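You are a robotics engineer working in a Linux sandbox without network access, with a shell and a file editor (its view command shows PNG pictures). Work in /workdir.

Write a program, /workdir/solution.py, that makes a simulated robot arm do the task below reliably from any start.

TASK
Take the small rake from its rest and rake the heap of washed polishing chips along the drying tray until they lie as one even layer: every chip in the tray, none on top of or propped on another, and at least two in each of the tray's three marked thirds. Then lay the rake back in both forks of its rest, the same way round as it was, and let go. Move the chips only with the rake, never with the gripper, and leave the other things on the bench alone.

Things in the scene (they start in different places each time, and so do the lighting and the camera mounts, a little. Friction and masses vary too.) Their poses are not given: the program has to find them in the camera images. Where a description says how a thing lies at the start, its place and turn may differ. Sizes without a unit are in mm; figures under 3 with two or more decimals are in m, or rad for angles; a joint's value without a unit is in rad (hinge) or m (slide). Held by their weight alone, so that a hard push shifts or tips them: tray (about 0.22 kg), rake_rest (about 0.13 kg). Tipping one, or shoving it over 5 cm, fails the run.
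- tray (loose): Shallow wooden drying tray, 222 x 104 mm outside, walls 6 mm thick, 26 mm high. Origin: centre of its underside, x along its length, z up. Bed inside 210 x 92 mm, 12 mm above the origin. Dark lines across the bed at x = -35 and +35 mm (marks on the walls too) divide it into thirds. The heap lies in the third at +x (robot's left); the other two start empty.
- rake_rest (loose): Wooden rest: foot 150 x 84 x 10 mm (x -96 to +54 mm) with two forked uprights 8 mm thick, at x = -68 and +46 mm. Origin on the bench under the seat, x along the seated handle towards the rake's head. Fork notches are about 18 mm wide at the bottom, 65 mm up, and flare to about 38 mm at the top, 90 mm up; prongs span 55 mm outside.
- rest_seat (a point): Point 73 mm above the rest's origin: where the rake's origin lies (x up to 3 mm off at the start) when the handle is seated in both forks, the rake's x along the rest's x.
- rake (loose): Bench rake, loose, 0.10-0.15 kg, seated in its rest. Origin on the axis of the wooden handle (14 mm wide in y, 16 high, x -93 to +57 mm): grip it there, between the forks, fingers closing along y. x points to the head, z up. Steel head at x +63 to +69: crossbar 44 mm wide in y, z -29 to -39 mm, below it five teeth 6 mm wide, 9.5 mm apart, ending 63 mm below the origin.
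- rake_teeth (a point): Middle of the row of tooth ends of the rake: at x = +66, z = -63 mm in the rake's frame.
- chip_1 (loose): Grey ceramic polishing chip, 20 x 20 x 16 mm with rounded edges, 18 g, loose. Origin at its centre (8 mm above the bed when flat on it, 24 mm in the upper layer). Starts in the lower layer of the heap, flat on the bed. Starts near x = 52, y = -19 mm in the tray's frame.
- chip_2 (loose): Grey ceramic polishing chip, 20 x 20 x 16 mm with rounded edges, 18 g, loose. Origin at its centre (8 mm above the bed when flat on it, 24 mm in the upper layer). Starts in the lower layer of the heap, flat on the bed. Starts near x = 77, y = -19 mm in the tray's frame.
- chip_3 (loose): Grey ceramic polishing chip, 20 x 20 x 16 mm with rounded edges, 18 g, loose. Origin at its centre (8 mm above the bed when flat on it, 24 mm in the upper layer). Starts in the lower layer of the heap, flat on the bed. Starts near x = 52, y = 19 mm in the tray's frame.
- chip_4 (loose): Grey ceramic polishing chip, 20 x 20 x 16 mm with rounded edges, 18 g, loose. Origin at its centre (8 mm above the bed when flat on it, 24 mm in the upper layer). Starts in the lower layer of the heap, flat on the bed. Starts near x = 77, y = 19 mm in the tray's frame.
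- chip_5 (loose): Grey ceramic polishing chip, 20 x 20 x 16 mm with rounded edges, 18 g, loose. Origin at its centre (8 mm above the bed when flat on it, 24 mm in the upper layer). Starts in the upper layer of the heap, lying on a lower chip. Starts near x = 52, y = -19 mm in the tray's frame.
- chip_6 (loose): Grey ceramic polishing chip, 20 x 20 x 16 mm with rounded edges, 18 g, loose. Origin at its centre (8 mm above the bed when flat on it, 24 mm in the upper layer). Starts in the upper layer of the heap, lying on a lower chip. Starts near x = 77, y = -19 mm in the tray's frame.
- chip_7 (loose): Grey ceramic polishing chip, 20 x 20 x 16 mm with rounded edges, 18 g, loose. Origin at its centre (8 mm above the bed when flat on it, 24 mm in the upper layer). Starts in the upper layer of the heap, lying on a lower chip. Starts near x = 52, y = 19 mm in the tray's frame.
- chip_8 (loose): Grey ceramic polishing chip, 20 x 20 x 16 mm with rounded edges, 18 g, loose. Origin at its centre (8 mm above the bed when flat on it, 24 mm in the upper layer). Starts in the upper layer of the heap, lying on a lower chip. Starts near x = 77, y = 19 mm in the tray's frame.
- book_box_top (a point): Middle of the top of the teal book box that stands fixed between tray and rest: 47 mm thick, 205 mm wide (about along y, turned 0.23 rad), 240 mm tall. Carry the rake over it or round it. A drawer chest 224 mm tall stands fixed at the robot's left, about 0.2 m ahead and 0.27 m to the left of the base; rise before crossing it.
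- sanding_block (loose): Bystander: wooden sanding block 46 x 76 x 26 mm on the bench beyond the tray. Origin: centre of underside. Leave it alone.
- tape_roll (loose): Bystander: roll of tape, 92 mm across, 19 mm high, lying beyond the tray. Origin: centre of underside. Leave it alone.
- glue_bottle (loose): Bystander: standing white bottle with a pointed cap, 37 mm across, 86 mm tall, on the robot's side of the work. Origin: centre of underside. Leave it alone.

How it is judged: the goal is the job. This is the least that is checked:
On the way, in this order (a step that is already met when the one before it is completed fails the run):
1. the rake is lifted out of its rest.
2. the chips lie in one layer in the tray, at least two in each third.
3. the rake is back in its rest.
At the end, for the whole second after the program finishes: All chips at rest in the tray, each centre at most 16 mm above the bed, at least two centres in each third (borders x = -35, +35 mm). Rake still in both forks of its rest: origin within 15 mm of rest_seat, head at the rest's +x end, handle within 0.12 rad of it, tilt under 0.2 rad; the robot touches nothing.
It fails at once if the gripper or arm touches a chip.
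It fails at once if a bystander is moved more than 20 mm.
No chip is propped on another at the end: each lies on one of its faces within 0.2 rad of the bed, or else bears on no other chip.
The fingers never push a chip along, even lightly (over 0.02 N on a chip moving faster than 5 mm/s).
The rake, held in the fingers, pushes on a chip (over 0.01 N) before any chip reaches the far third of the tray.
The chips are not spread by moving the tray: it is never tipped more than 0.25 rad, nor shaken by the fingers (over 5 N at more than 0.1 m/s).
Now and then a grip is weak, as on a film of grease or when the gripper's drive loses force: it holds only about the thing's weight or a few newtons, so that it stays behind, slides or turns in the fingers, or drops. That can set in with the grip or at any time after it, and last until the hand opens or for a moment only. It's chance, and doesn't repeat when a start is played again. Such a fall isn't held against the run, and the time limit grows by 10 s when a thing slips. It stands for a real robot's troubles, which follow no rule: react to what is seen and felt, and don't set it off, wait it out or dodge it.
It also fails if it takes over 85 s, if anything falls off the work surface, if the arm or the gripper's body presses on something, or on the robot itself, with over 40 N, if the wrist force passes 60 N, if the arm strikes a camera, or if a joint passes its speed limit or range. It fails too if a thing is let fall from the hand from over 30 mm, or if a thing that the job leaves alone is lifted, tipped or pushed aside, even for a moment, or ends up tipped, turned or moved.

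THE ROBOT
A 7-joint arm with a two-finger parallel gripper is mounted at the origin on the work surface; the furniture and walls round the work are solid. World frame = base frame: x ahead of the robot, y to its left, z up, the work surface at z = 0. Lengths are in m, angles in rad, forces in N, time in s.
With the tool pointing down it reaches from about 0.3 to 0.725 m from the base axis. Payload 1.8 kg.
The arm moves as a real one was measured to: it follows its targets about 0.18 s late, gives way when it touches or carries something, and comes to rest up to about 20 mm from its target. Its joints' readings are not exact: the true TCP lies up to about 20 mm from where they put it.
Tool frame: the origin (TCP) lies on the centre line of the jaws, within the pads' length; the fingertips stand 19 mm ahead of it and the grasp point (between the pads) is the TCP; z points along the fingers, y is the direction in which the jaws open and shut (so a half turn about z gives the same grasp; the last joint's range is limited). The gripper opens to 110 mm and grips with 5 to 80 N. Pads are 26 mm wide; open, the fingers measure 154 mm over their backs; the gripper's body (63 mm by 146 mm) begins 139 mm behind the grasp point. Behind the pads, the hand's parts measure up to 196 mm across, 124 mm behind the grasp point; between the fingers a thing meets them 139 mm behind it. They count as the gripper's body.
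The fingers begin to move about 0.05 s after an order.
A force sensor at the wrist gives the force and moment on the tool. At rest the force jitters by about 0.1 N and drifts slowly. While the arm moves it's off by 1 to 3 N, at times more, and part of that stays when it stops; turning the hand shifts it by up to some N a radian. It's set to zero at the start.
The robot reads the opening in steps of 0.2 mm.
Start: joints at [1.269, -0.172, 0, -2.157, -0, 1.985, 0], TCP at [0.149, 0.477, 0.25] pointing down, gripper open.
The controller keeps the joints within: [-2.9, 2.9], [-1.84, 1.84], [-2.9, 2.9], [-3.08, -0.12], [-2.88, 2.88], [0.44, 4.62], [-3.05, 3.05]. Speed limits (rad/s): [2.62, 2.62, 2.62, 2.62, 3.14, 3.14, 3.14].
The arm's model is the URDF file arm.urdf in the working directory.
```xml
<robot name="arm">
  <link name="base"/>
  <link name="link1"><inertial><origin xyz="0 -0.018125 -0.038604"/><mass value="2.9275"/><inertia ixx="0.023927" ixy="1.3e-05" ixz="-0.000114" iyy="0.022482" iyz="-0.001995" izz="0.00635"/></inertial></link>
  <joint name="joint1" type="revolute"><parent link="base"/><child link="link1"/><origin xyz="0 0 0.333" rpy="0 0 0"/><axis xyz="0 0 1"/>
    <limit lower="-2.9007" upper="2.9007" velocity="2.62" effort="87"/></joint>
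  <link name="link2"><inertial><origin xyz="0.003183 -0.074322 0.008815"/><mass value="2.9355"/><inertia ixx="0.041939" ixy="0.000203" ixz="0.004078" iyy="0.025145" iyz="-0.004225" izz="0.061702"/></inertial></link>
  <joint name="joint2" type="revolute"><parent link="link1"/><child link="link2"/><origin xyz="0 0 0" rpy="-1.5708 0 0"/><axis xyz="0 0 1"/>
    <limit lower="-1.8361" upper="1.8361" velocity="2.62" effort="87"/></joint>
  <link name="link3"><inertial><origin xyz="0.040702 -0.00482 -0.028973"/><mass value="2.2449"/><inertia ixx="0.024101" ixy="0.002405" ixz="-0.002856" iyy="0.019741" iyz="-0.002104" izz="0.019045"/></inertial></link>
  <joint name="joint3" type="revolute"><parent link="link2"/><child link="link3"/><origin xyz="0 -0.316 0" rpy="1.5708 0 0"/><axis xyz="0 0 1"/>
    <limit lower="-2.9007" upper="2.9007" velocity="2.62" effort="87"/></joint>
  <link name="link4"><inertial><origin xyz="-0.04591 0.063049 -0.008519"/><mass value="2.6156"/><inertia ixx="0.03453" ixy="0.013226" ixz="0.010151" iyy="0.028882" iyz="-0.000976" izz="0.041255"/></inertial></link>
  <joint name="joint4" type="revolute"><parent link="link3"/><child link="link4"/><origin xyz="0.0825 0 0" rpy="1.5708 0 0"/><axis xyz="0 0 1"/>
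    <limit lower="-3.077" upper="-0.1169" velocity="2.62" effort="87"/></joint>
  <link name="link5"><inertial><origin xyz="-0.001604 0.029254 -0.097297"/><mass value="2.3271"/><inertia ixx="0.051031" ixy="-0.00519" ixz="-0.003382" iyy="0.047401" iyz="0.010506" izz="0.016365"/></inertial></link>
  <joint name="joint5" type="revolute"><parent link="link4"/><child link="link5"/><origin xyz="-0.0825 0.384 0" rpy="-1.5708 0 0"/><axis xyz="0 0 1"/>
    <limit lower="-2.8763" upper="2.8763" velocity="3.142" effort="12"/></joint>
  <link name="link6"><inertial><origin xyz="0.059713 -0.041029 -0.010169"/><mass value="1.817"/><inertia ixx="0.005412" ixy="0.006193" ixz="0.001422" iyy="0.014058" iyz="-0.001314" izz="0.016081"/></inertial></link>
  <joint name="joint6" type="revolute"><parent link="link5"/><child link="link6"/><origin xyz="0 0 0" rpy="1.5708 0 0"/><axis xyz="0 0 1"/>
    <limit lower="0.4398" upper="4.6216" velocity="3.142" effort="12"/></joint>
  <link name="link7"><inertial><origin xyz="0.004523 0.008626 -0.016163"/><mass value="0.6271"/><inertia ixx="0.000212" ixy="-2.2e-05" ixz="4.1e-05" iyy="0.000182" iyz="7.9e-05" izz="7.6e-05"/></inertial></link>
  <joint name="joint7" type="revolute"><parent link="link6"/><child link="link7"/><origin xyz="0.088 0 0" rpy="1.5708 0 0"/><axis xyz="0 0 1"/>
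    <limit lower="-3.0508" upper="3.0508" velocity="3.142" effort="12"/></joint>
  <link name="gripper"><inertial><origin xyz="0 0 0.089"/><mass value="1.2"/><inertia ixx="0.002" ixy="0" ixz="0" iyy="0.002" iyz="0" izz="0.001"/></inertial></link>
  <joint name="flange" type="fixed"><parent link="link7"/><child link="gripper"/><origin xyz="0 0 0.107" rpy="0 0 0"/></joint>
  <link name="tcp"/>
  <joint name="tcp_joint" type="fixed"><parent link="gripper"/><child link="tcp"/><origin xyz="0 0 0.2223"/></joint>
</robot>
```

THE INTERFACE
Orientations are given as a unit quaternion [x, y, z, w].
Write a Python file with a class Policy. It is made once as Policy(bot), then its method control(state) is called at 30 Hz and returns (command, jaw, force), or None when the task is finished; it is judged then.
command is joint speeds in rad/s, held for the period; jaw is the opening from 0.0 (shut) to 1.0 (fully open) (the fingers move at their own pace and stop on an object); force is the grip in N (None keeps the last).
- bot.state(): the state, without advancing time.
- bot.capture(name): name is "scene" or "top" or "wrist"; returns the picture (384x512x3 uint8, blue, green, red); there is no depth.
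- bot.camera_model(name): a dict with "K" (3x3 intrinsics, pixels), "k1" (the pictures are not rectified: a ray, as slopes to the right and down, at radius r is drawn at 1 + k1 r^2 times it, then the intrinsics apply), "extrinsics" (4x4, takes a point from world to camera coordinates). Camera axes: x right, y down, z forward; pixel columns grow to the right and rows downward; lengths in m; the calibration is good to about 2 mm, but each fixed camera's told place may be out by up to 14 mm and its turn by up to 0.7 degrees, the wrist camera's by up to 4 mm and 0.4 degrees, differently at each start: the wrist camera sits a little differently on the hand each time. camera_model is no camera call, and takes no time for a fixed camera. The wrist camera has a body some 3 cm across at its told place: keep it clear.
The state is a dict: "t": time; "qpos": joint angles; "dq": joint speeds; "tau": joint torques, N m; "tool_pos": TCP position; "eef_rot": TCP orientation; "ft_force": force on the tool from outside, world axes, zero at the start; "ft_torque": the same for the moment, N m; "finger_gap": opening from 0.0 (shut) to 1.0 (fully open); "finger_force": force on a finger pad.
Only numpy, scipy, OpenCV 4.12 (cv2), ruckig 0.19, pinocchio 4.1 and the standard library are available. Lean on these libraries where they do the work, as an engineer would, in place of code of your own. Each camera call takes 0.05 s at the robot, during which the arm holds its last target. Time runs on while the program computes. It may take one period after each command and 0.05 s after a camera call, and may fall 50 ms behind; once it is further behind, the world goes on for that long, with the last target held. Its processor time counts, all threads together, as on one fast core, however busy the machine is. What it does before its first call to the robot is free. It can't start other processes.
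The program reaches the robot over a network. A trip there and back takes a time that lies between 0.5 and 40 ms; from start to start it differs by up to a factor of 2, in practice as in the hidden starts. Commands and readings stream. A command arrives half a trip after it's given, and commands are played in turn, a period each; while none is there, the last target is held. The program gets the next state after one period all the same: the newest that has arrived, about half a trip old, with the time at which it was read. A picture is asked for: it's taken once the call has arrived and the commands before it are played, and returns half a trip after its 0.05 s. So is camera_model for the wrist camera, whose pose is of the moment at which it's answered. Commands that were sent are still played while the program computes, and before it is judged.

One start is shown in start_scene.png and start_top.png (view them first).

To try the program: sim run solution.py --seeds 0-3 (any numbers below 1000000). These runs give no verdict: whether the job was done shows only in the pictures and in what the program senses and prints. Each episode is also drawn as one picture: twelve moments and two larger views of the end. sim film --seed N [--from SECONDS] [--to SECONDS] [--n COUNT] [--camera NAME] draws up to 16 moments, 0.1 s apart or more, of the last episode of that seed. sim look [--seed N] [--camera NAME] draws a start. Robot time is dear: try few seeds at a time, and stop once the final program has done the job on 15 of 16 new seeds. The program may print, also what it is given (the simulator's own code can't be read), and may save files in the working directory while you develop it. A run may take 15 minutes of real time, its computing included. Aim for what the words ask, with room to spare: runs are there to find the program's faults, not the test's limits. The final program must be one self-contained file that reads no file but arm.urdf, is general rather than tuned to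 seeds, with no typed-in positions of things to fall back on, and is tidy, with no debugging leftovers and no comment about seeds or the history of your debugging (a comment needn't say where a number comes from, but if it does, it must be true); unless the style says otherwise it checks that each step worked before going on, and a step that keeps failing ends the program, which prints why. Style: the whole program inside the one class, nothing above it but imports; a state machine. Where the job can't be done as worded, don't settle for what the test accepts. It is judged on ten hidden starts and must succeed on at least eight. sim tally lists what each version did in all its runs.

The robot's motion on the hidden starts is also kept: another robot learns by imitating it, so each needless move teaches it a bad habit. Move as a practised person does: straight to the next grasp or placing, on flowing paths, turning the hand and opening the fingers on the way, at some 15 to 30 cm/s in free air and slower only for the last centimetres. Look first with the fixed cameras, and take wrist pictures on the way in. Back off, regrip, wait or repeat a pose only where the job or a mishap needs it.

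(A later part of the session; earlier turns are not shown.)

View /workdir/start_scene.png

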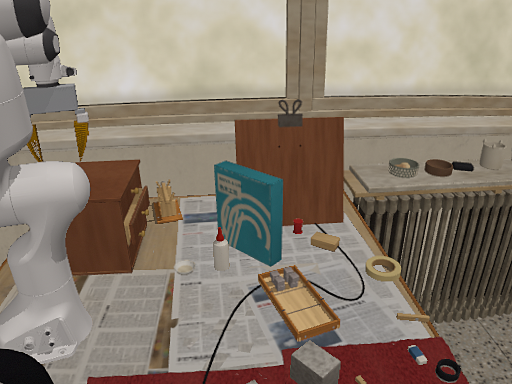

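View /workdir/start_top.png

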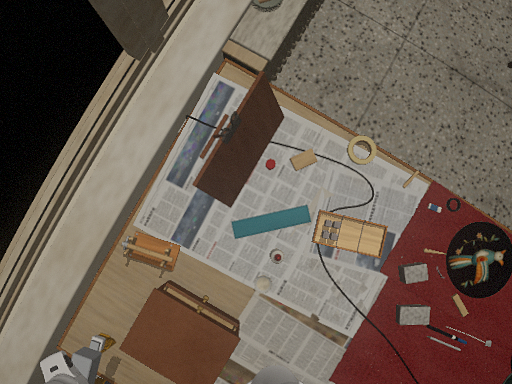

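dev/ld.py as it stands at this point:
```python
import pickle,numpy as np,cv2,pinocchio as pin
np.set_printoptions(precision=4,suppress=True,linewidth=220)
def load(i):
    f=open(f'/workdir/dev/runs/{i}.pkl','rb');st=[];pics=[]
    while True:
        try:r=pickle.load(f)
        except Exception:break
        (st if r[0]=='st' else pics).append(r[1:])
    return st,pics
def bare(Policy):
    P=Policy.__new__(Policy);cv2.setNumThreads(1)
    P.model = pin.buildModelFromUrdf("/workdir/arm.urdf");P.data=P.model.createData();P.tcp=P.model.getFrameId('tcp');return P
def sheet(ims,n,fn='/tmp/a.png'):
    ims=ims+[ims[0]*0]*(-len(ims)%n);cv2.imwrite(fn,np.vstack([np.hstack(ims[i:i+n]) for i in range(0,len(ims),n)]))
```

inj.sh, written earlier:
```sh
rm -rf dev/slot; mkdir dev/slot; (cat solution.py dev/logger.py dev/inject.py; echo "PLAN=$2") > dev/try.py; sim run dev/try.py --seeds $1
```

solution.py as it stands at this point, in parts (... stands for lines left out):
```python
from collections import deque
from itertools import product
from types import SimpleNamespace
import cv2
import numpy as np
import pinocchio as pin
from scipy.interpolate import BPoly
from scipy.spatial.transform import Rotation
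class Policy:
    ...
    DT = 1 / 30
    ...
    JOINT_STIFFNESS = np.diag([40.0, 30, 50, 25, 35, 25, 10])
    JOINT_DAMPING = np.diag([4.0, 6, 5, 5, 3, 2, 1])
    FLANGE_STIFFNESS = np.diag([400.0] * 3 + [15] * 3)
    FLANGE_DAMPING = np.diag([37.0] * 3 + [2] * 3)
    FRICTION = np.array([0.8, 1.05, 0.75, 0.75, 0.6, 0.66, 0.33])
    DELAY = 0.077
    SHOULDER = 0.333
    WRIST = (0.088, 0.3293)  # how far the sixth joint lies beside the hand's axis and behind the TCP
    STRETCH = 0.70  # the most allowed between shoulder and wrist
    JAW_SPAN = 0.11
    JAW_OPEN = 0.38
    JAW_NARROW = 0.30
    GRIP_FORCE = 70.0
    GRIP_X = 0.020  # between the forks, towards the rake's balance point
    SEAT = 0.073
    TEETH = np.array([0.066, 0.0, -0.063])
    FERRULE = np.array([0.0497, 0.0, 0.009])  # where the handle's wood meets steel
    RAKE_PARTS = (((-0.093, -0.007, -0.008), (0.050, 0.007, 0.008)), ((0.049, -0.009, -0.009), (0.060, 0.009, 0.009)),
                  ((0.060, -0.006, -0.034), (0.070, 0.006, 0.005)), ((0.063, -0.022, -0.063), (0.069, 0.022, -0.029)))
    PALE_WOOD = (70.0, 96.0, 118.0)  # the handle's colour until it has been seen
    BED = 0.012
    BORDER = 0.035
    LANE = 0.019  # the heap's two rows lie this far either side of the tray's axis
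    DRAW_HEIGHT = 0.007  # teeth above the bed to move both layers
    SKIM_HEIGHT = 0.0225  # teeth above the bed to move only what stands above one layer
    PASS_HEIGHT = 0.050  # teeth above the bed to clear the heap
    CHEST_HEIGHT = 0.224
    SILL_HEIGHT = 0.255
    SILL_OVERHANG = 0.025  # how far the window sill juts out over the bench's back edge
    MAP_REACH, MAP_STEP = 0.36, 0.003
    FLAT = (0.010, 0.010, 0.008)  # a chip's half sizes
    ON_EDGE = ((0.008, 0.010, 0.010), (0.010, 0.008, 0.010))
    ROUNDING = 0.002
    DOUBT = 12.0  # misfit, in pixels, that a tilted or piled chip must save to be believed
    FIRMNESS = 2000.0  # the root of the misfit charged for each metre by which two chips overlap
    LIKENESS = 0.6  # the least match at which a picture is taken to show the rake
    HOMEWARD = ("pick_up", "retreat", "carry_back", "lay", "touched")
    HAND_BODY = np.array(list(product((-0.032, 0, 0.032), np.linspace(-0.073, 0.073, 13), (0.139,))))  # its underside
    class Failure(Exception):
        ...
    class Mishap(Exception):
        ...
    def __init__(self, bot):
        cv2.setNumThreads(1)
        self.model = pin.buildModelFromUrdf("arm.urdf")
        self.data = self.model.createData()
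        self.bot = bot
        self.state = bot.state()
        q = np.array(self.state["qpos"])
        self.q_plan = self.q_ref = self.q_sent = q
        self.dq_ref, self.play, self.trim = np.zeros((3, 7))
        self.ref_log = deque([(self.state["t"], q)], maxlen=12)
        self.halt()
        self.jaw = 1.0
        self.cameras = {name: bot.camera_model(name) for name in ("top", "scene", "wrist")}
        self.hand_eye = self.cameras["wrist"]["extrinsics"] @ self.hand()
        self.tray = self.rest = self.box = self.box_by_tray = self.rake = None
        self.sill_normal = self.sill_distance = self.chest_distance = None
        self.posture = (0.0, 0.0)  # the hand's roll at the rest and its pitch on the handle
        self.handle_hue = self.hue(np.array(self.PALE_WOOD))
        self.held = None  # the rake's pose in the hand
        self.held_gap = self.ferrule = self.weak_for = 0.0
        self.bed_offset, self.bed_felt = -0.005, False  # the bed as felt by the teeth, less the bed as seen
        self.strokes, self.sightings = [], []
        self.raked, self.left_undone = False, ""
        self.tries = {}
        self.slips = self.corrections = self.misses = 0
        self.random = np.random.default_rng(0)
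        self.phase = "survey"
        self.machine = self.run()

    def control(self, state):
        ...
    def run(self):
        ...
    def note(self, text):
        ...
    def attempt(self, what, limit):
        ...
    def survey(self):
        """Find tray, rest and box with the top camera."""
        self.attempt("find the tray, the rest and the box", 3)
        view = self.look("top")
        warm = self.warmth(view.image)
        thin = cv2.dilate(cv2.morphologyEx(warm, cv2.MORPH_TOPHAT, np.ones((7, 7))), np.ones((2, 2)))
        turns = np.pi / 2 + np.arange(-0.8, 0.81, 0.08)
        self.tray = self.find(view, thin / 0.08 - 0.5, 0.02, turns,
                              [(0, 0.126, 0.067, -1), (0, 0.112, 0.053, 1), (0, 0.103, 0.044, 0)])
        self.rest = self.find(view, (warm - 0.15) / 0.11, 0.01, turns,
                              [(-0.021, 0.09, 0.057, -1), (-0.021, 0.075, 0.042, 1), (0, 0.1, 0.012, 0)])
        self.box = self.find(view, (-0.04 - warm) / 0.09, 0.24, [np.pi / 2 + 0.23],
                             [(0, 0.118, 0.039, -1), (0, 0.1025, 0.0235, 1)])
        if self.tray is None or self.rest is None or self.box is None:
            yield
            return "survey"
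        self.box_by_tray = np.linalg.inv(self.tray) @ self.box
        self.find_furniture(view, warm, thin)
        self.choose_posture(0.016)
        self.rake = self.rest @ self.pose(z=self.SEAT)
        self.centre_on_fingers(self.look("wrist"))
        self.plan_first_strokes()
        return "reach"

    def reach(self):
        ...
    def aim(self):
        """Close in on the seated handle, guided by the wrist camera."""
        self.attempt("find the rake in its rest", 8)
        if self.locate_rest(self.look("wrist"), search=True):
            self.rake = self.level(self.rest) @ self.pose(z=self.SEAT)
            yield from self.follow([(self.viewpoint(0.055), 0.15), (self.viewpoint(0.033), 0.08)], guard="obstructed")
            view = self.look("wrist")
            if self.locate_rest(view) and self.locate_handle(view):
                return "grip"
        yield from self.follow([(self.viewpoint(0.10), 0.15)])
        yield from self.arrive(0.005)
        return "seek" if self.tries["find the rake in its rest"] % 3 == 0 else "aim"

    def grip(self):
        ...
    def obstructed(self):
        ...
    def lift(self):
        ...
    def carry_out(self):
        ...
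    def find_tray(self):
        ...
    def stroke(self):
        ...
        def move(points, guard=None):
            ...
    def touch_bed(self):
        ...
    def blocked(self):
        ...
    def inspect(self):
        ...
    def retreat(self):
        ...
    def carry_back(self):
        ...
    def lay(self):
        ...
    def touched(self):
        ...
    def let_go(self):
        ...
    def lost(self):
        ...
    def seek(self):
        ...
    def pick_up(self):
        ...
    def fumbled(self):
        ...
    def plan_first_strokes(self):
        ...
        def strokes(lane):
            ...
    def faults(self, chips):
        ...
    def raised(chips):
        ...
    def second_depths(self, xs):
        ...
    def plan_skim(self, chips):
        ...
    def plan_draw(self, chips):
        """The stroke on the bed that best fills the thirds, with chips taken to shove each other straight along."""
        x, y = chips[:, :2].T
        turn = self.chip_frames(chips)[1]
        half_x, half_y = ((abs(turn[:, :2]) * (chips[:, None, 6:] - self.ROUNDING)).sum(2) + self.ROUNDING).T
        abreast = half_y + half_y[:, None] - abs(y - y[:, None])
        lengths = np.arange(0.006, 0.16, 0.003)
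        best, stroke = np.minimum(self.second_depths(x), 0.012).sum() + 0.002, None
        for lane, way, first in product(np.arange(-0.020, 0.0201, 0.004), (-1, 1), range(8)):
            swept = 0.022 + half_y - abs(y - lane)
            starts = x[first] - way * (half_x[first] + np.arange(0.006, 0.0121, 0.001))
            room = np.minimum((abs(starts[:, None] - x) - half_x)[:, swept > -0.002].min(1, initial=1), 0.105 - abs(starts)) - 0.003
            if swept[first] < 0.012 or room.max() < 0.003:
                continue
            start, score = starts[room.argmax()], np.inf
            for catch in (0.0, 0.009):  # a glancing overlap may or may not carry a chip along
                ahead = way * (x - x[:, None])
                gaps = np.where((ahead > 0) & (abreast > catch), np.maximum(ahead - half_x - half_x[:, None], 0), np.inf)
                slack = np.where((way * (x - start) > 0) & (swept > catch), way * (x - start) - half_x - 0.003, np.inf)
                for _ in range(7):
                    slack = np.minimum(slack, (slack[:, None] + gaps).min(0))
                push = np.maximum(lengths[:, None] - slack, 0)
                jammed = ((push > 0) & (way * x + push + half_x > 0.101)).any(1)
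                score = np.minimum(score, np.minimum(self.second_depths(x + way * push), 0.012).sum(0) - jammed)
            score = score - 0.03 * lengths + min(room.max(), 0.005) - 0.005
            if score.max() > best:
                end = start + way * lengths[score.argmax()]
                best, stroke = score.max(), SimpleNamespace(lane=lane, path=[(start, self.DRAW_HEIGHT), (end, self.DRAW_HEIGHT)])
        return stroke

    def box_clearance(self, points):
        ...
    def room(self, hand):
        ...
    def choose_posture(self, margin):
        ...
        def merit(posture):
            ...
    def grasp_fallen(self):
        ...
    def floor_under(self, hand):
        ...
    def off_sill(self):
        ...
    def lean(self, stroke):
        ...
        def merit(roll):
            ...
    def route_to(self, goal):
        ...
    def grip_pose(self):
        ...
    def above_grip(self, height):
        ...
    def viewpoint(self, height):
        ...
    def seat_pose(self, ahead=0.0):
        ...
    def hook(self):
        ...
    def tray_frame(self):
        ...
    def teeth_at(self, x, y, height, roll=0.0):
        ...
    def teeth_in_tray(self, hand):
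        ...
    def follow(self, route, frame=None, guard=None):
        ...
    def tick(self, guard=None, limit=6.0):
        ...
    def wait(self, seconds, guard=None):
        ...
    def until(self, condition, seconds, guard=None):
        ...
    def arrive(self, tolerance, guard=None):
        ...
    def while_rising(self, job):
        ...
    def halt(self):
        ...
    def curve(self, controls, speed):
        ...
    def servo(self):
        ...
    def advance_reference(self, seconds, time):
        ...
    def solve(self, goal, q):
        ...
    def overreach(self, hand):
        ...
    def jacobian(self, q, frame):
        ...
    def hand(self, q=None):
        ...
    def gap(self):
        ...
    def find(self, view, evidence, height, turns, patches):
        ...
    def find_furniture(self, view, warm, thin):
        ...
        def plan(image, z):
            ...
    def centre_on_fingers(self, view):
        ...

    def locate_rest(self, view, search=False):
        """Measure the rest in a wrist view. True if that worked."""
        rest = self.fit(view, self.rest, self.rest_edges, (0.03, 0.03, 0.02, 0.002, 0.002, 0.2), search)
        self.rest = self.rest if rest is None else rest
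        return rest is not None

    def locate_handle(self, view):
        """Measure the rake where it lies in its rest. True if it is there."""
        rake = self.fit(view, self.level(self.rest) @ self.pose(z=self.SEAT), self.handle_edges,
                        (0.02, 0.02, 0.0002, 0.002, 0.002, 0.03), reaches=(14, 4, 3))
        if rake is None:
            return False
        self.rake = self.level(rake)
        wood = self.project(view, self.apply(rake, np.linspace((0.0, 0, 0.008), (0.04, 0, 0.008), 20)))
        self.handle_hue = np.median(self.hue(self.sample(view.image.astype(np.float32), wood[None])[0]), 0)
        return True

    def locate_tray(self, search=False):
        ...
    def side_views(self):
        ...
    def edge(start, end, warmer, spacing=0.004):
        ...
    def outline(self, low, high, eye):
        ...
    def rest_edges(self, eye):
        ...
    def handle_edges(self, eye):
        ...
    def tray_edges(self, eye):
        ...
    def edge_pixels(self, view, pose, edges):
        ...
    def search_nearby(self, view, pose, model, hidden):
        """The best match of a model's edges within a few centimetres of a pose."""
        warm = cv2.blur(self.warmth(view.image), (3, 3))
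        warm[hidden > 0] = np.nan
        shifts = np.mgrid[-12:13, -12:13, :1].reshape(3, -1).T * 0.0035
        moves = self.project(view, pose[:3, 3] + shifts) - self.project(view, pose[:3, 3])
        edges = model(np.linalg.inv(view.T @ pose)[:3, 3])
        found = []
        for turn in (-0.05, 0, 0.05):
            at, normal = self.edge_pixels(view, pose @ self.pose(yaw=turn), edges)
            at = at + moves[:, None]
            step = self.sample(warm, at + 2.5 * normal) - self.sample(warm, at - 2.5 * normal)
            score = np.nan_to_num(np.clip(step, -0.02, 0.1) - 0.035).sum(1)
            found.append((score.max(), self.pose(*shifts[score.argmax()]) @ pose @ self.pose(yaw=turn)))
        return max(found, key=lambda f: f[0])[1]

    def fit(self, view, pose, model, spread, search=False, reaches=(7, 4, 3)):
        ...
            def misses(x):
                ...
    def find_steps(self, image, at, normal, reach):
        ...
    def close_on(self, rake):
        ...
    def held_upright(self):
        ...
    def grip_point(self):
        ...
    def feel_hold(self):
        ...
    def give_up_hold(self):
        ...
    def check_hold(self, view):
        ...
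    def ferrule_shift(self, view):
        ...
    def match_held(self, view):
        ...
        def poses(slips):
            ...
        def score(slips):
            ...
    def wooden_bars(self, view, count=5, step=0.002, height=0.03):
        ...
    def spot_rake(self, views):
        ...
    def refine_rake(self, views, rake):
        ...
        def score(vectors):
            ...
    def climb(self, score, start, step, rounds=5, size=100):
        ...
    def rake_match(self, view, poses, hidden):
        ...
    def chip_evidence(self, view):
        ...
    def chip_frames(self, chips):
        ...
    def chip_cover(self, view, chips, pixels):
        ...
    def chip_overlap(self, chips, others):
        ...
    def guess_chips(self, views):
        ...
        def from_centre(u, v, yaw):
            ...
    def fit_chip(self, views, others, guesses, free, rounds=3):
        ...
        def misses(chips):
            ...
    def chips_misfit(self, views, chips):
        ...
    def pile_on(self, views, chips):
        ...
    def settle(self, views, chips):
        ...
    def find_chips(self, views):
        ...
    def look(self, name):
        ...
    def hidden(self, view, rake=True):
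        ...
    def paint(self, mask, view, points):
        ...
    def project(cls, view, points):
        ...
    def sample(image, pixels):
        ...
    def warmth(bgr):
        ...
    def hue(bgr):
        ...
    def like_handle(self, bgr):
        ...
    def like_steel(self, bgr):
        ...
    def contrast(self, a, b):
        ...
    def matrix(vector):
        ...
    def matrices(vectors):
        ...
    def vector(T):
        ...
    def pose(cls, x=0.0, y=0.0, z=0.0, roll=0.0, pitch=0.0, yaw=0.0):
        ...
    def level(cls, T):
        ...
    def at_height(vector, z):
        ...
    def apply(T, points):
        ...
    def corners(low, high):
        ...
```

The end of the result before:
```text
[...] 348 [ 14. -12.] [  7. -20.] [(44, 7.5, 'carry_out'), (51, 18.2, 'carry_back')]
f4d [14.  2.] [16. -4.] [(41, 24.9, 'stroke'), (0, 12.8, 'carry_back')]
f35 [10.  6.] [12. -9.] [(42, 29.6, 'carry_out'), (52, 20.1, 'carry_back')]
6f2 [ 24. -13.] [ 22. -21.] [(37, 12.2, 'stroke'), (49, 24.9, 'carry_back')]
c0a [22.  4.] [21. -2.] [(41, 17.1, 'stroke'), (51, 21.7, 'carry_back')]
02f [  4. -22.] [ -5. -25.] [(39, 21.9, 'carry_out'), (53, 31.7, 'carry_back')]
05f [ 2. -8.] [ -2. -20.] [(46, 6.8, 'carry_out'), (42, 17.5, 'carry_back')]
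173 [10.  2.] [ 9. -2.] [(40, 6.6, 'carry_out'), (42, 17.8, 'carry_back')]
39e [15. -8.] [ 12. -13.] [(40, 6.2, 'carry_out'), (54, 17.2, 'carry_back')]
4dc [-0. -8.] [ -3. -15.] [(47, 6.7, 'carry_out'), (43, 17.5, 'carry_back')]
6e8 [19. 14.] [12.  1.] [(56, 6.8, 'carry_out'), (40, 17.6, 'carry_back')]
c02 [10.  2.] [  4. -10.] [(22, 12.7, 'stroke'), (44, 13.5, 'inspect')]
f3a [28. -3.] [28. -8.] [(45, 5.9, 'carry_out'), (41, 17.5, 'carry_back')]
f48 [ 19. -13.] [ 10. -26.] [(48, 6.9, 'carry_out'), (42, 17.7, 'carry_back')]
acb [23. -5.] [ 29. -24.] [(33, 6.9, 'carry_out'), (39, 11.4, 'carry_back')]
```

```bash
cd /workdir && python3 - <<'E'
s=open('solution.py').read()
def rep(a,b,n=1):
    global s
    assert s.count(a)==n,(a,s.count(a))
    s=s.replace(a,b)
rep('''            if self.locate_rest(view) and self.locate_handle(view):
                return "grip"
''','''            if self.locate_rest(view) and self.locate_handle(view):
                self.correct_survey()
                return "grip"
''')
rep('''    def locate_handle(self''','''    def correct_survey(self):
        """The top camera's error is much the same all over the bench: move tray and box as far as the rest has moved."""
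        if self.surveyed_rest is not None:
            shift = self.pose(*(self.rest - self.surveyed_rest)[:2, 3])
            self.tray, self.box, self.surveyed_rest = shift @ self.tray, shift @ self.box, None

    def locate_handle(self''')
rep("        self.box_by_tray = np.linalg.inv(self.tray) @ self.box\n","        self.box_by_tray, self.surveyed_rest = np.linalg.inv(self.tray) @ self.box, self.rest\n")
rep("self.box_by_tray = self.rake = None","self.box_by_tray = self.surveyed_rest = self.rake = None")
rep("np.mgrid[-12:13, -12:13, :1].reshape(3, -1).T * 0.0035","np.mgrid[-14:15, -14:15, :1].reshape(3, -1).T * 0.0036")
rep("= -0.005, False","= -0.006, False")
open('solution.py','w').write(s)
E
bash dev/inj.sh 18,22,35,36 "[('carry_out',2.5,70,.14),('carry_back',.3,70,.14),('carry_out',2.2,70,.14),('carry_back',.6,70,.14)]" | awk '/refine/{n++; if(n>1 && p==$2) next; p=$2} {print}'
```

```text
seed 18: ran (46.15 s, 2.35 s of it while the program computed)
  peaks (forces smoothed over 0.04 s; joint_speed as a share of its limit): {'wrist_N': 7.28, 'joint_speed': 0.51}
  printed:
    RUN 13b
    INJECT ('carry_out', 2.5, 70, 0.14)
    7.2 s: the rake slipped in the fingers, its teeth by 3 mm
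    7.3 s: the rake is no longer in the fingers
      refine 9.3 [ 0.6426 -0.3374  0.0233  2.0075 -0.0249  0.2689] 0.72
      refine 12.4 [ 0.6421 -0.3364  0.0269  2.0163  0.0814  0.2377] 0.64
      refine 13.3 [ 0.6432 -0.3313  0.0363  2.0352  0.1132  0.23  ] 0.55
      refine 16.2 [ 0.6386 -0.331   0.0341  1.9719  0.1451  0.1884] 0.75
      refine 19.3 [ 0.6399 -0.3297  0.0357  1.8861  0.2527  0.1761] 0.69
      refine 20.2 [ 0.6409 -0.329   0.0374  1.9014  0.2937  0.1721] 0.62
      chips 35.2 (97,13,e) (79,18,e) (79,-18,f) (71,0,f) (69,1,P) (54,19,f) (53,-16,f) (53,-19,P)
    35.2 s: a chip at x = 53 mm lies on or against another; a chip at x = 69 mm lies on or against another; the far third holds fewer than two chips; the middle third holds fewer than two chips
      chips 39.8 (97,13,e) (79,16,f) (79,-18,f) (54,20,f) (53,-16,f) (31,4,e) (29,-27,e) (13,-27,e)
    39.8 s: the far third holds fewer than two chips
    Stopped in state 'let_go' at 44.8 s: the rake is back in its rest, but the far third holds fewer than two chips
    reach@0.0 aim@2.0 grip@2.7 lift@3.8 carry_out@4.3 stroke@7.2 lost@7.3 seek@7.4 pick_up@9.2 seek@13.3 pick_up@16.1 carry_back@22.8 lay@25.6 let_go@27.2 aim@28.1 grip@28.6 lift@29.7 carry_out@30.3 inspect@33.3 stroke@35.9 inspect@37.6 carry_back@39.8 lay@42.2 let_go@43.8 bed -6.0 [0. 0.]
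seed 22: ran (21.29 s, 0.92 s of it while the program computed)
  peaks (forces smoothed over 0.04 s; joint_speed as a share of its limit): {'wrist_N': 4.03, 'joint_speed': 0.31}
  printed:
    RUN f4d
    INJECT ('carry_back', 0.3, 70, 0.14)
      chips 16.5 (78,-22,f) (53,-20,f) (26,-13,e) (11,-10,e) (-6,20,f) (-25,18,f) (-54,17,f) (-73,17,f)
    17.3 s: the rake is no longer in the fingers
      refine 19.1 [ 0.5548 -0.1998  0.0203  1.8484  0.0058  1.7897] 0.62
    Stopped in state 'pick_up' at 19.1 s: the rake lies where the fingers cannot get at it without touching something else
    reach@0.0 aim@1.8 grip@2.5 lift@3.5 carry_out@4.1 stroke@7.2 inspect@14.4 carry_back@16.5 lost@17.3 seek@17.3 pick_up@19.1 bed -6.2 [0. 0.]
seed 35: ran (44.72 s, 1.32 s of it while the program computed)
  peaks (forces smoothed over 0.04 s; joint_speed as a share of its limit): {'wrist_N': 6.28, 'joint_speed': 0.32}
  printed:
    RUN 03f
    INJECT ('carry_out', 2.2, 70, 0.14)
    6.7 s: the hold is bad; regripping in the rest
    6.8 s: the rake is no longer in the fingers
      refine 8.4 [ 0.3333 -0.1773  0.0136 -1.6048 -0.0657  1.5756] 0.83
      refine 11.5 [ 0.3322 -0.1764  0.012  -1.7335 -0.0173  1.5994] 0.76
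      refine 12.5 [ 0.3327 -0.1751  0.0115 -1.9043  0.0608  1.6137] 0.77
      chips 27.4 (81,34,e) (80,-20,P) (79,16,f) (77,-18,f) (55,-20,f) (54,16,f) (52,37,e) (28,-6,e)
    27.4 s: a chip at x = 80 mm lies on or against another; the far third holds fewer than two chips; the middle third holds fewer than two chips
      chips 32.3 (81,34,e) (79,16,f) (77,-18,f) (55,-20,f) (54,17,f) (52,38,e) (23,-25,e) (21,-3,e)
    32.3 s: the far third holds fewer than two chips
      chips 38.4 (81,34,e) (52,38,e) (-23,-22,f) (-23,18,f) (-37,-5,e) (-41,-29,f) (-42,17,f) (-58,-35,e)
    reach@0.0 aim@1.8 grip@2.4 lift@3.6 carry_out@4.1 retreat@6.7 lost@6.8 seek@6.8 pick_up@8.3 carry_back@15.1 lay@17.3 let_go@19.4 aim@20.3 grip@20.8 lift@21.9 carry_out@22.4 inspect@25.5 stroke@28.0 inspect@30.3 stroke@32.9 inspect@36.4 carry_back@38.4 lay@40.8 let_go@42.3 done@43.3 bed -6.7 [0. 0.]
seed 36: ran (21.98 s, 0.94 s of it while the program computed)
  peaks (forces smoothed over 0.04 s; joint_speed as a share of its limit): {'wrist_N': 4.04, 'joint_speed': 0.32}
  printed:
    RUN 299
    INJECT ('carry_back', 0.6, 70, 0.14)
      chips 16.8 (77,-19,f) (53,-15,f) (25,-21,e) (10,-30,e) (-6,19,f) (-26,21,f) (-52,20,f) (-71,24,e)
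    17.9 s: the rake is no longer in the fingers
      refine 19.8 [ 0.6239 -0.2213  0.0373  1.6572  0.0182  1.308 ] 0.79
    Stopped in state 'pick_up' at 19.8 s: the rake lies where the fingers cannot get at it without touching something else
    reach@0.0 aim@1.9 grip@2.6 lift@3.8 carry_out@4.3 stroke@7.5 inspect@14.8 carry_back@16.8 lost@17.9 seek@17.9 pick_up@19.7 bed -7.0 [ 0.  -0.1]
seed 18 drawn, picture: /workdir/pics/film_50_18.png
seed 22 drawn, picture: /workdir/pics/film_50_22.png
seed 35 drawn, picture: /workdir/pics/film_50_35.png
seed 36 drawn, picture: /workdir/pics/film_50_36.png
4 run
```

```bash
cd /workdir && python3 - <<'E'
import sys;sys.path[:0]=['dev','.']
from ld import *
ims=[]
for r in '13b f4d 03f 299'.split():
    st,pics=load(r)
    sel=[p for p in pics if p[2]['phase']=='seek'][1:2]+[p for p in pics if p[2]['phase']=='pick_up'][-1:]+[p for p in pics if p[2]['phase']=='let_go'][:1]+[p for p in pics if p[2]['phase']=='inspect' and p[1].name=='wrist'][-2:-1]
    for t,v,i in sel:
        im=v.image.copy();cv2.putText(im,'%s %s %.1f'%(r,i['phase'],t),(5,20),0,.6,(0,0,255),2);ims.append(im)
sheet(ims,4)
E
```

View /tmp/a.png

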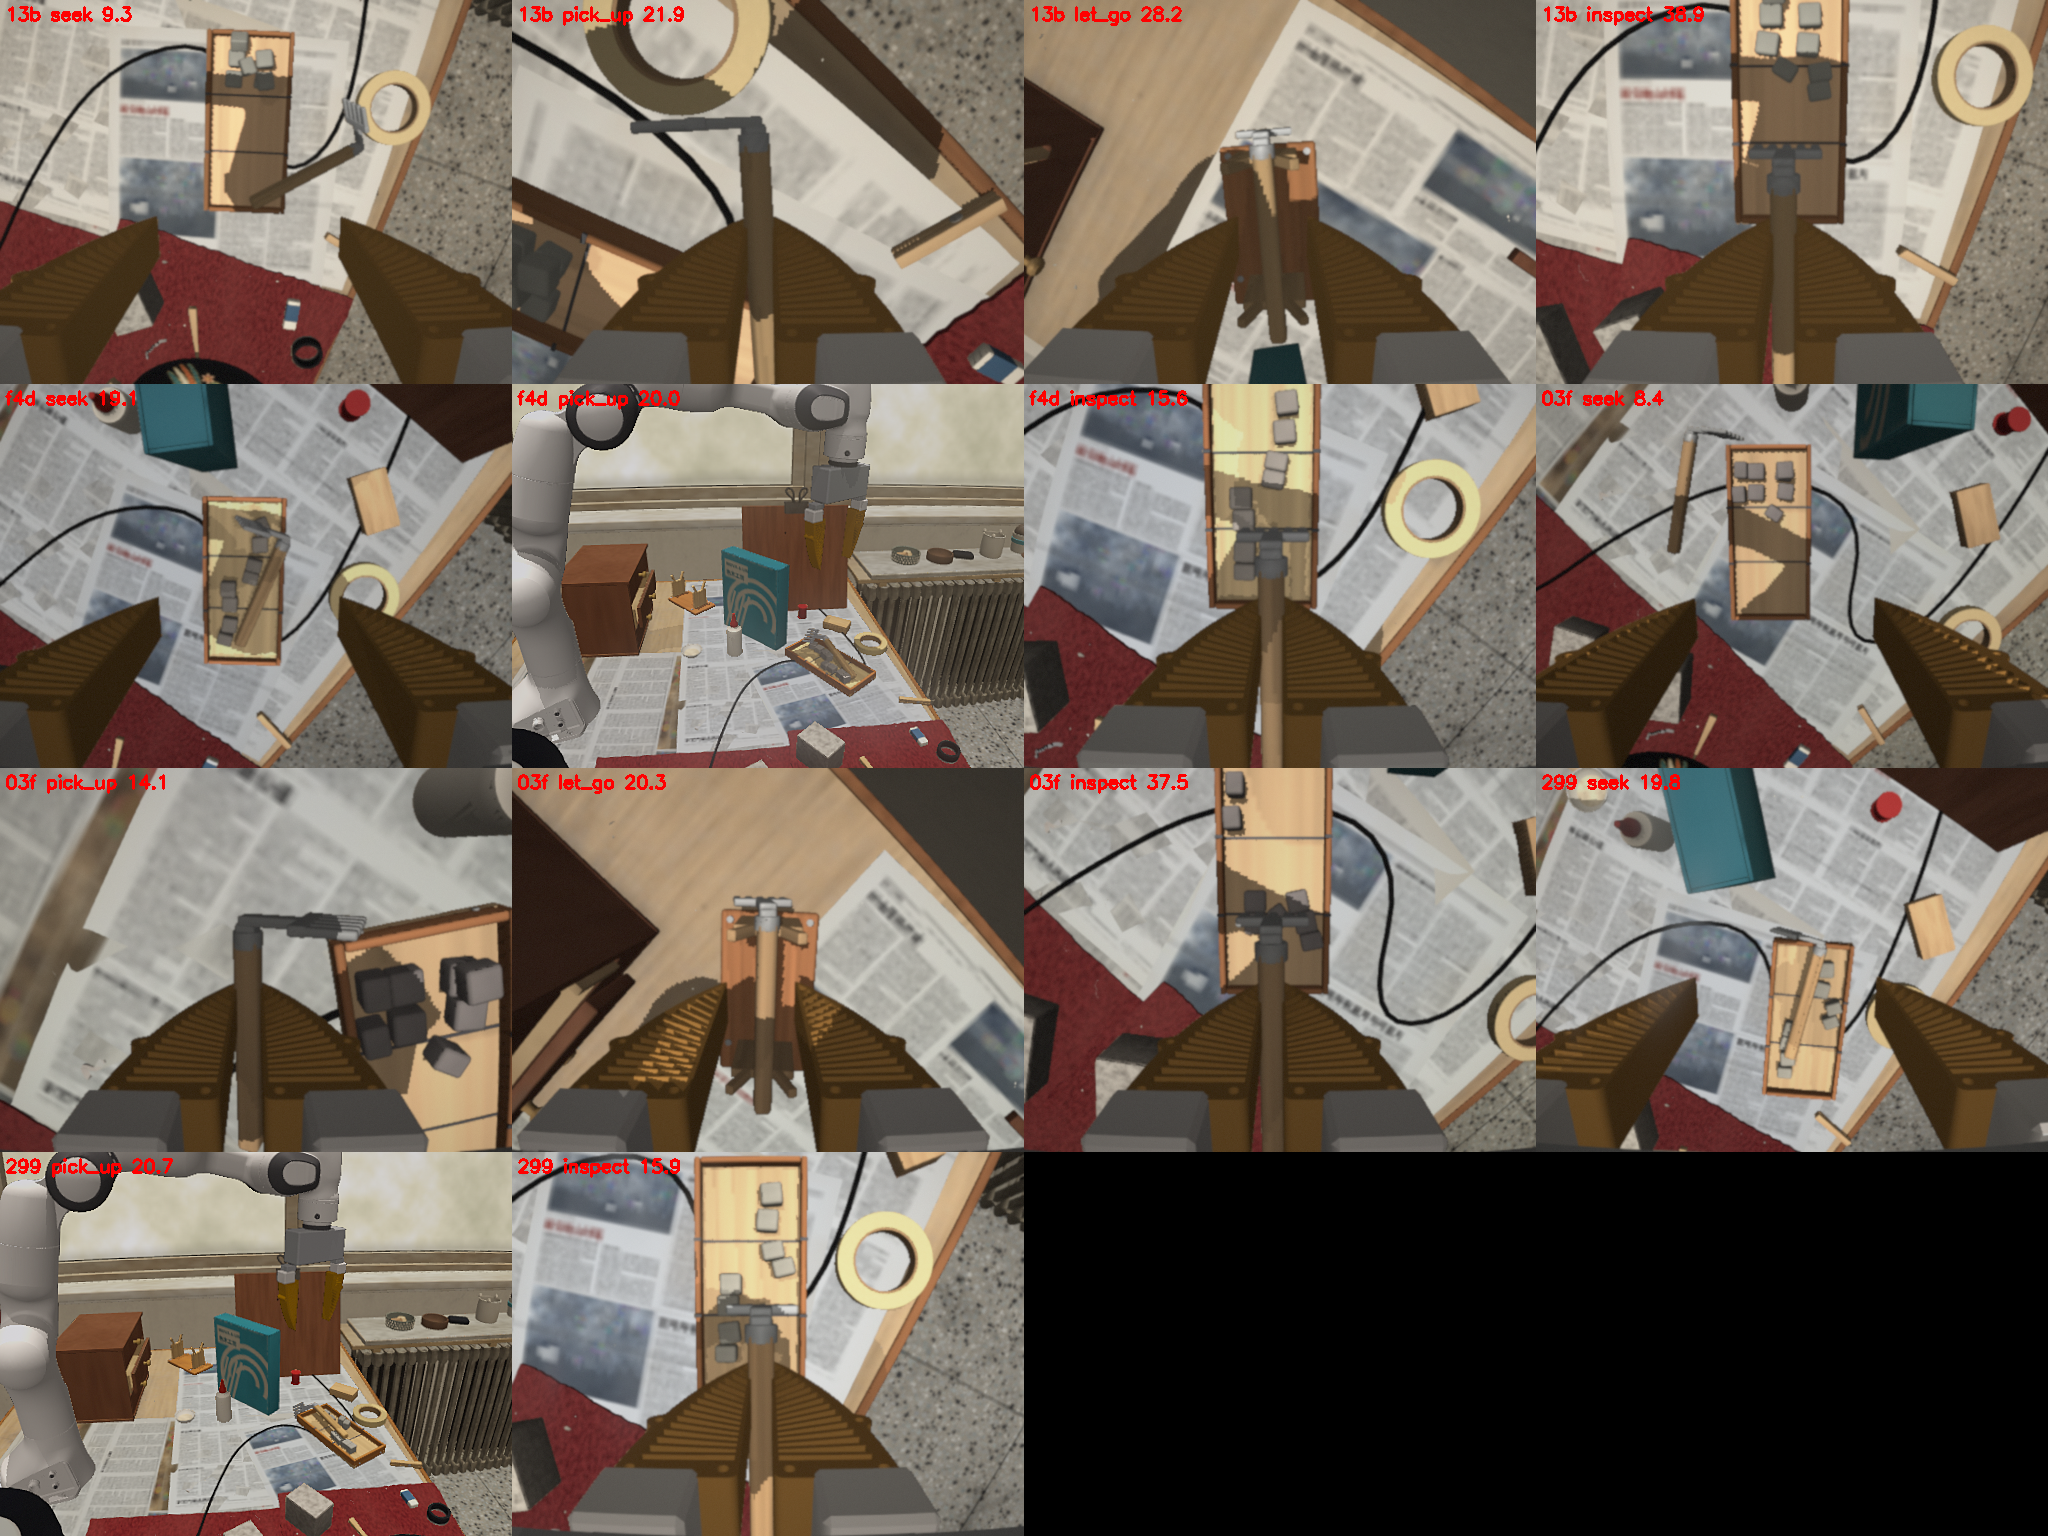

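```bash
cd /workdir && python3 - <<'E'
s=open('solution.py').read()
def rep(a,b,n=1):
    global s
    assert s.count(a)==n,(a,s.count(a))
    s=s.replace(a,b)
rep("np.arange(-0.020, 0.0201, 0.004)","np.linspace(-0.022, 0.022, 15)")
rep("+ min(room.max(), 0.005) - 0.005","+ min(room.max(), 0.005) - 0.005 - max(abs(lane) - 0.019, 0)")
open('solution.py','w').write(s)
E
python3 - <<'E'
import sys,time;sys.path[:0]=['dev','.']
from ld import *; from solution import Policy
P=bare(Policy);P.held=None
c=[(97,13,1),(79,16,0),(79,-18,0),(54,20,0),(53,-16,0),(31,4,1),(29,-27,1),(13,-27,1)]
t=time.process_time();print(P.plan_draw(np.array([[x/1e3,y/1e3,0,0,0,0,*(P.ON_EDGE[0] if e else P.FLAT)] for x,y,e in c])),time.process_time()-t)
for r in '13b 03f 52e 68a 04a 751 11d 11b 498 2ae 348 f35 6f2 c0a 02f 05f 173 39e 4dc 6e8 c02 f3a f48 acb'.split():
    st,pics=load(r)
    for k,(t,v,i) in enumerate(pics[:-2]):
        if i['phase']=='let_go' and i['held'] is None:
            P.rest=pics[k+1][2]['rest']
            if P.locate_handle(v): print(r,round(t,1),P.rake_match(v,np.array([P.rake@P.pose(roll=a) for a in (0,-.8,.8,-1.57,1.57,3.14)]),P.hidden(v)).round(2),P.vector(np.linalg.inv(P.rest)@P.rake)[[0,1,5]])
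E
```

```text
namespace(lane=np.float64(-0.022), path=[(np.float64(0.097), 0.007), (np.float64(0.009999999999999967), 0.007)]) 0.004540922000000003
13b 28.2 [0.75 0.66 0.59 0.6  0.47 0.71] [0.0008 0.0008 0.0009]
13b 44.8 [0.75 0.67 0.61 0.61 0.52 0.56] [0.0002 0.0005 0.0015]
03f 20.3 [0.73 0.61 0.59 0.47 0.45 0.49] [-0.0006  0.0014  0.0028]
03f 43.3 [0.84 0.62 0.59 0.47 0.43 0.47] [-0.0001  0.0018  0.0004]
52e 21.9 [0.88 0.69 0.61 0.59 0.45 0.52] [0.0005 0.     0.0009]
68a 17.7 [0.85 0.68 0.6  0.58 0.43 0.6 ] [ 0.      0.0001 -0.0019]
68a 45.3 [0.85 0.71 0.6  0.59 0.44 0.6 ] [-0.0003  0.0006  0.0001]
04a 22.4 [0.86 0.62 0.61 0.5  0.46 0.55] [ 0.0013  0.0004 -0.0014]
751 22.0 [0.75 0.63 0.57 0.56 0.44 0.59] [-0.0004  0.0009  0.0017]
11d 23.0 [0.79 0.67 0.55 0.48 0.39 0.48] [-0.0008  0.0006 -0.0002]
11b 21.6 [0.88 0.71 0.62 0.62 0.45 0.53] [ 0.0004  0.0008 -0.0032]
498 22.0 [0.85 0.69 0.6  0.61 0.44 0.52] [ 0.0007  0.0013 -0.0025]
2ae 22.3 [0.45 0.46 0.49 0.43 0.41 0.44] [-0.0006  0.0009  0.0009]
348 22.7 [0.67 0.59 0.53 0.45 0.41 0.44] [-0.0007  0.0003 -0.0009]
f35 25.0 [0.79 0.64 0.58 0.57 0.43 0.51] [0.0007 0.0026 0.0049]
f35 51.5 [0.79 0.65 0.57 0.6  0.43 0.52] [ 0.0003  0.0017 -0.0028]
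6f2 28.2 [0.83 0.7  0.61 0.64 0.45 0.54] [-0.0004  0.0009  0.0019]
6f2 39.6 [0.84 0.71 0.62 0.65 0.45 0.54] [ 0.0005  0.0004 -0.0022]
c0a 6.7 [0.86 0.66 0.61 0.54 0.45 0.53] [-0.0086  0.0021 -0.016 ]
c0a 25.2 [0.85 0.69 0.6  0.62 0.45 0.53] [ 0.0008  0.0009 -0.0015]
02f 5.7 [0.78 0.53 0.51 0.39 0.38 0.41] [ 0.0105  0.002  -0.0045]
02f 13.2 [0.59 0.49 0.51 0.4  0.39 0.42] [ 0.0012  0.0002 -0.0022]
02f 16.7 [0.59 0.51 0.49 0.4  0.4  0.41] [ 0.001   0.002  -0.0044]
02f 36.3 [0.8  0.54 0.52 0.4  0.38 0.41] [ 0.0004  0.0002 -0.0015]
05f 20.9 [0.71 0.58 0.49 0.51 0.34 0.49] [0.0003 0.0012 0.0067]
173 21.3 [0.82 0.73 0.63 0.61 0.46 0.52] [-0.0019  0.0006  0.0001]
39e 20.4 [0.84 0.69 0.6  0.63 0.43 0.51] [-0.0029 -0.0001 -0.0008]
4dc 21.1 [0.75 0.71 0.64 0.59 0.6  0.49] [-0.002   0.0006  0.0018]
6e8 21.5 [0.81 0.58 0.54 0.41 0.41 0.59] [-0.0006  0.0009  0.0005]
c02 20.1 [0.84 0.74 0.61 0.59 0.45 0.5 ] [-0.0024  0.0003 -0.0002]
f3a 21.0 [0.72 0.68 0.63 0.56 0.6  0.5 ] [-0.0007  0.0012 -0.0016]
f48 21.3 [0.85 0.72 0.59 0.59 0.45 0.5 ] [-0.0025  0.0002 -0.0016]
acb 17.0 [0.82 0.57 0.57 0.43 0.42 0.45] [-0.0001  0.001  -0.0001]
acb 39.0 [0.81 0.58 0.57 0.44 0.42 0.45] [-0.      0.001  -0.0021]
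```

```bash
cd /workdir && python3 - <<'E'
import sys,time;sys.path[:0]=['dev','.']
from ld import *; from solution import Policy
P=bare(Policy);ims=[]
for r in '2ae 348 02f 751'.split():
    st,pics=load(r);P.held=None;hs=[]
    for k,(t,v,i) in enumerate(pics[:-2]):
        if (i['phase']=='aim' and pics[k+1][2]['phase']=='grip') or i['phase']=='let_go':
            P.held=None;P.rest=pics[k+1][2]['rest']
            if P.locate_handle(v): print(r,round(t,1),P.handle_hue);ims.append(v.image)
        elif i['held'] is not None and v.name=='wrist': hs.append(P.rake_match(v,(v.hand@i['held'])[None],P.hidden(v,False))[0])
    print(np.round(hs,2))
sheet(ims[:4],4)
E
```

View /tmp/a.png

```text
2ae 2.6 [0.2577 0.3483 0.3923]
2ae 22.3 [0.2584 0.3488 0.3914]
[0.72 0.64 0.73 0.73 0.72 0.71 0.72 0.72 0.71]
348 2.9 [0.2375 0.334  0.4251]
348 22.7 [0.2375 0.3341 0.425 ]
[0.69 0.65 0.66 0.66 0.64 0.63 0.66 0.68 0.67]
02f 2.6 [0.2523 0.34   0.406 ]
02f 5.7 [0.2528 0.3408 0.405 ]
02f 6.2 [0.2527 0.3405 0.4054]
02f 13.2 [0.2525 0.3412 0.4049]
02f 13.7 [0.2526 0.3406 0.4055]
02f 16.7 [0.2527 0.3407 0.4049]
02f 17.3 [0.2524 0.3405 0.4056]
02f 36.3 [0.2529 0.3409 0.4051]
[0.68 0.72 0.67 0.67 0.69 0.51 0.68 0.61 0.63 0.63 0.61 0.57 0.6  0.68 0.67]
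751 2.7 [0.2417 0.3408 0.4141]
751 22.0 [0.2409 0.3408 0.4148]
[0.63 0.63 0.68 0.66 0.68 0.61 0.62 0.69 0.62]
```

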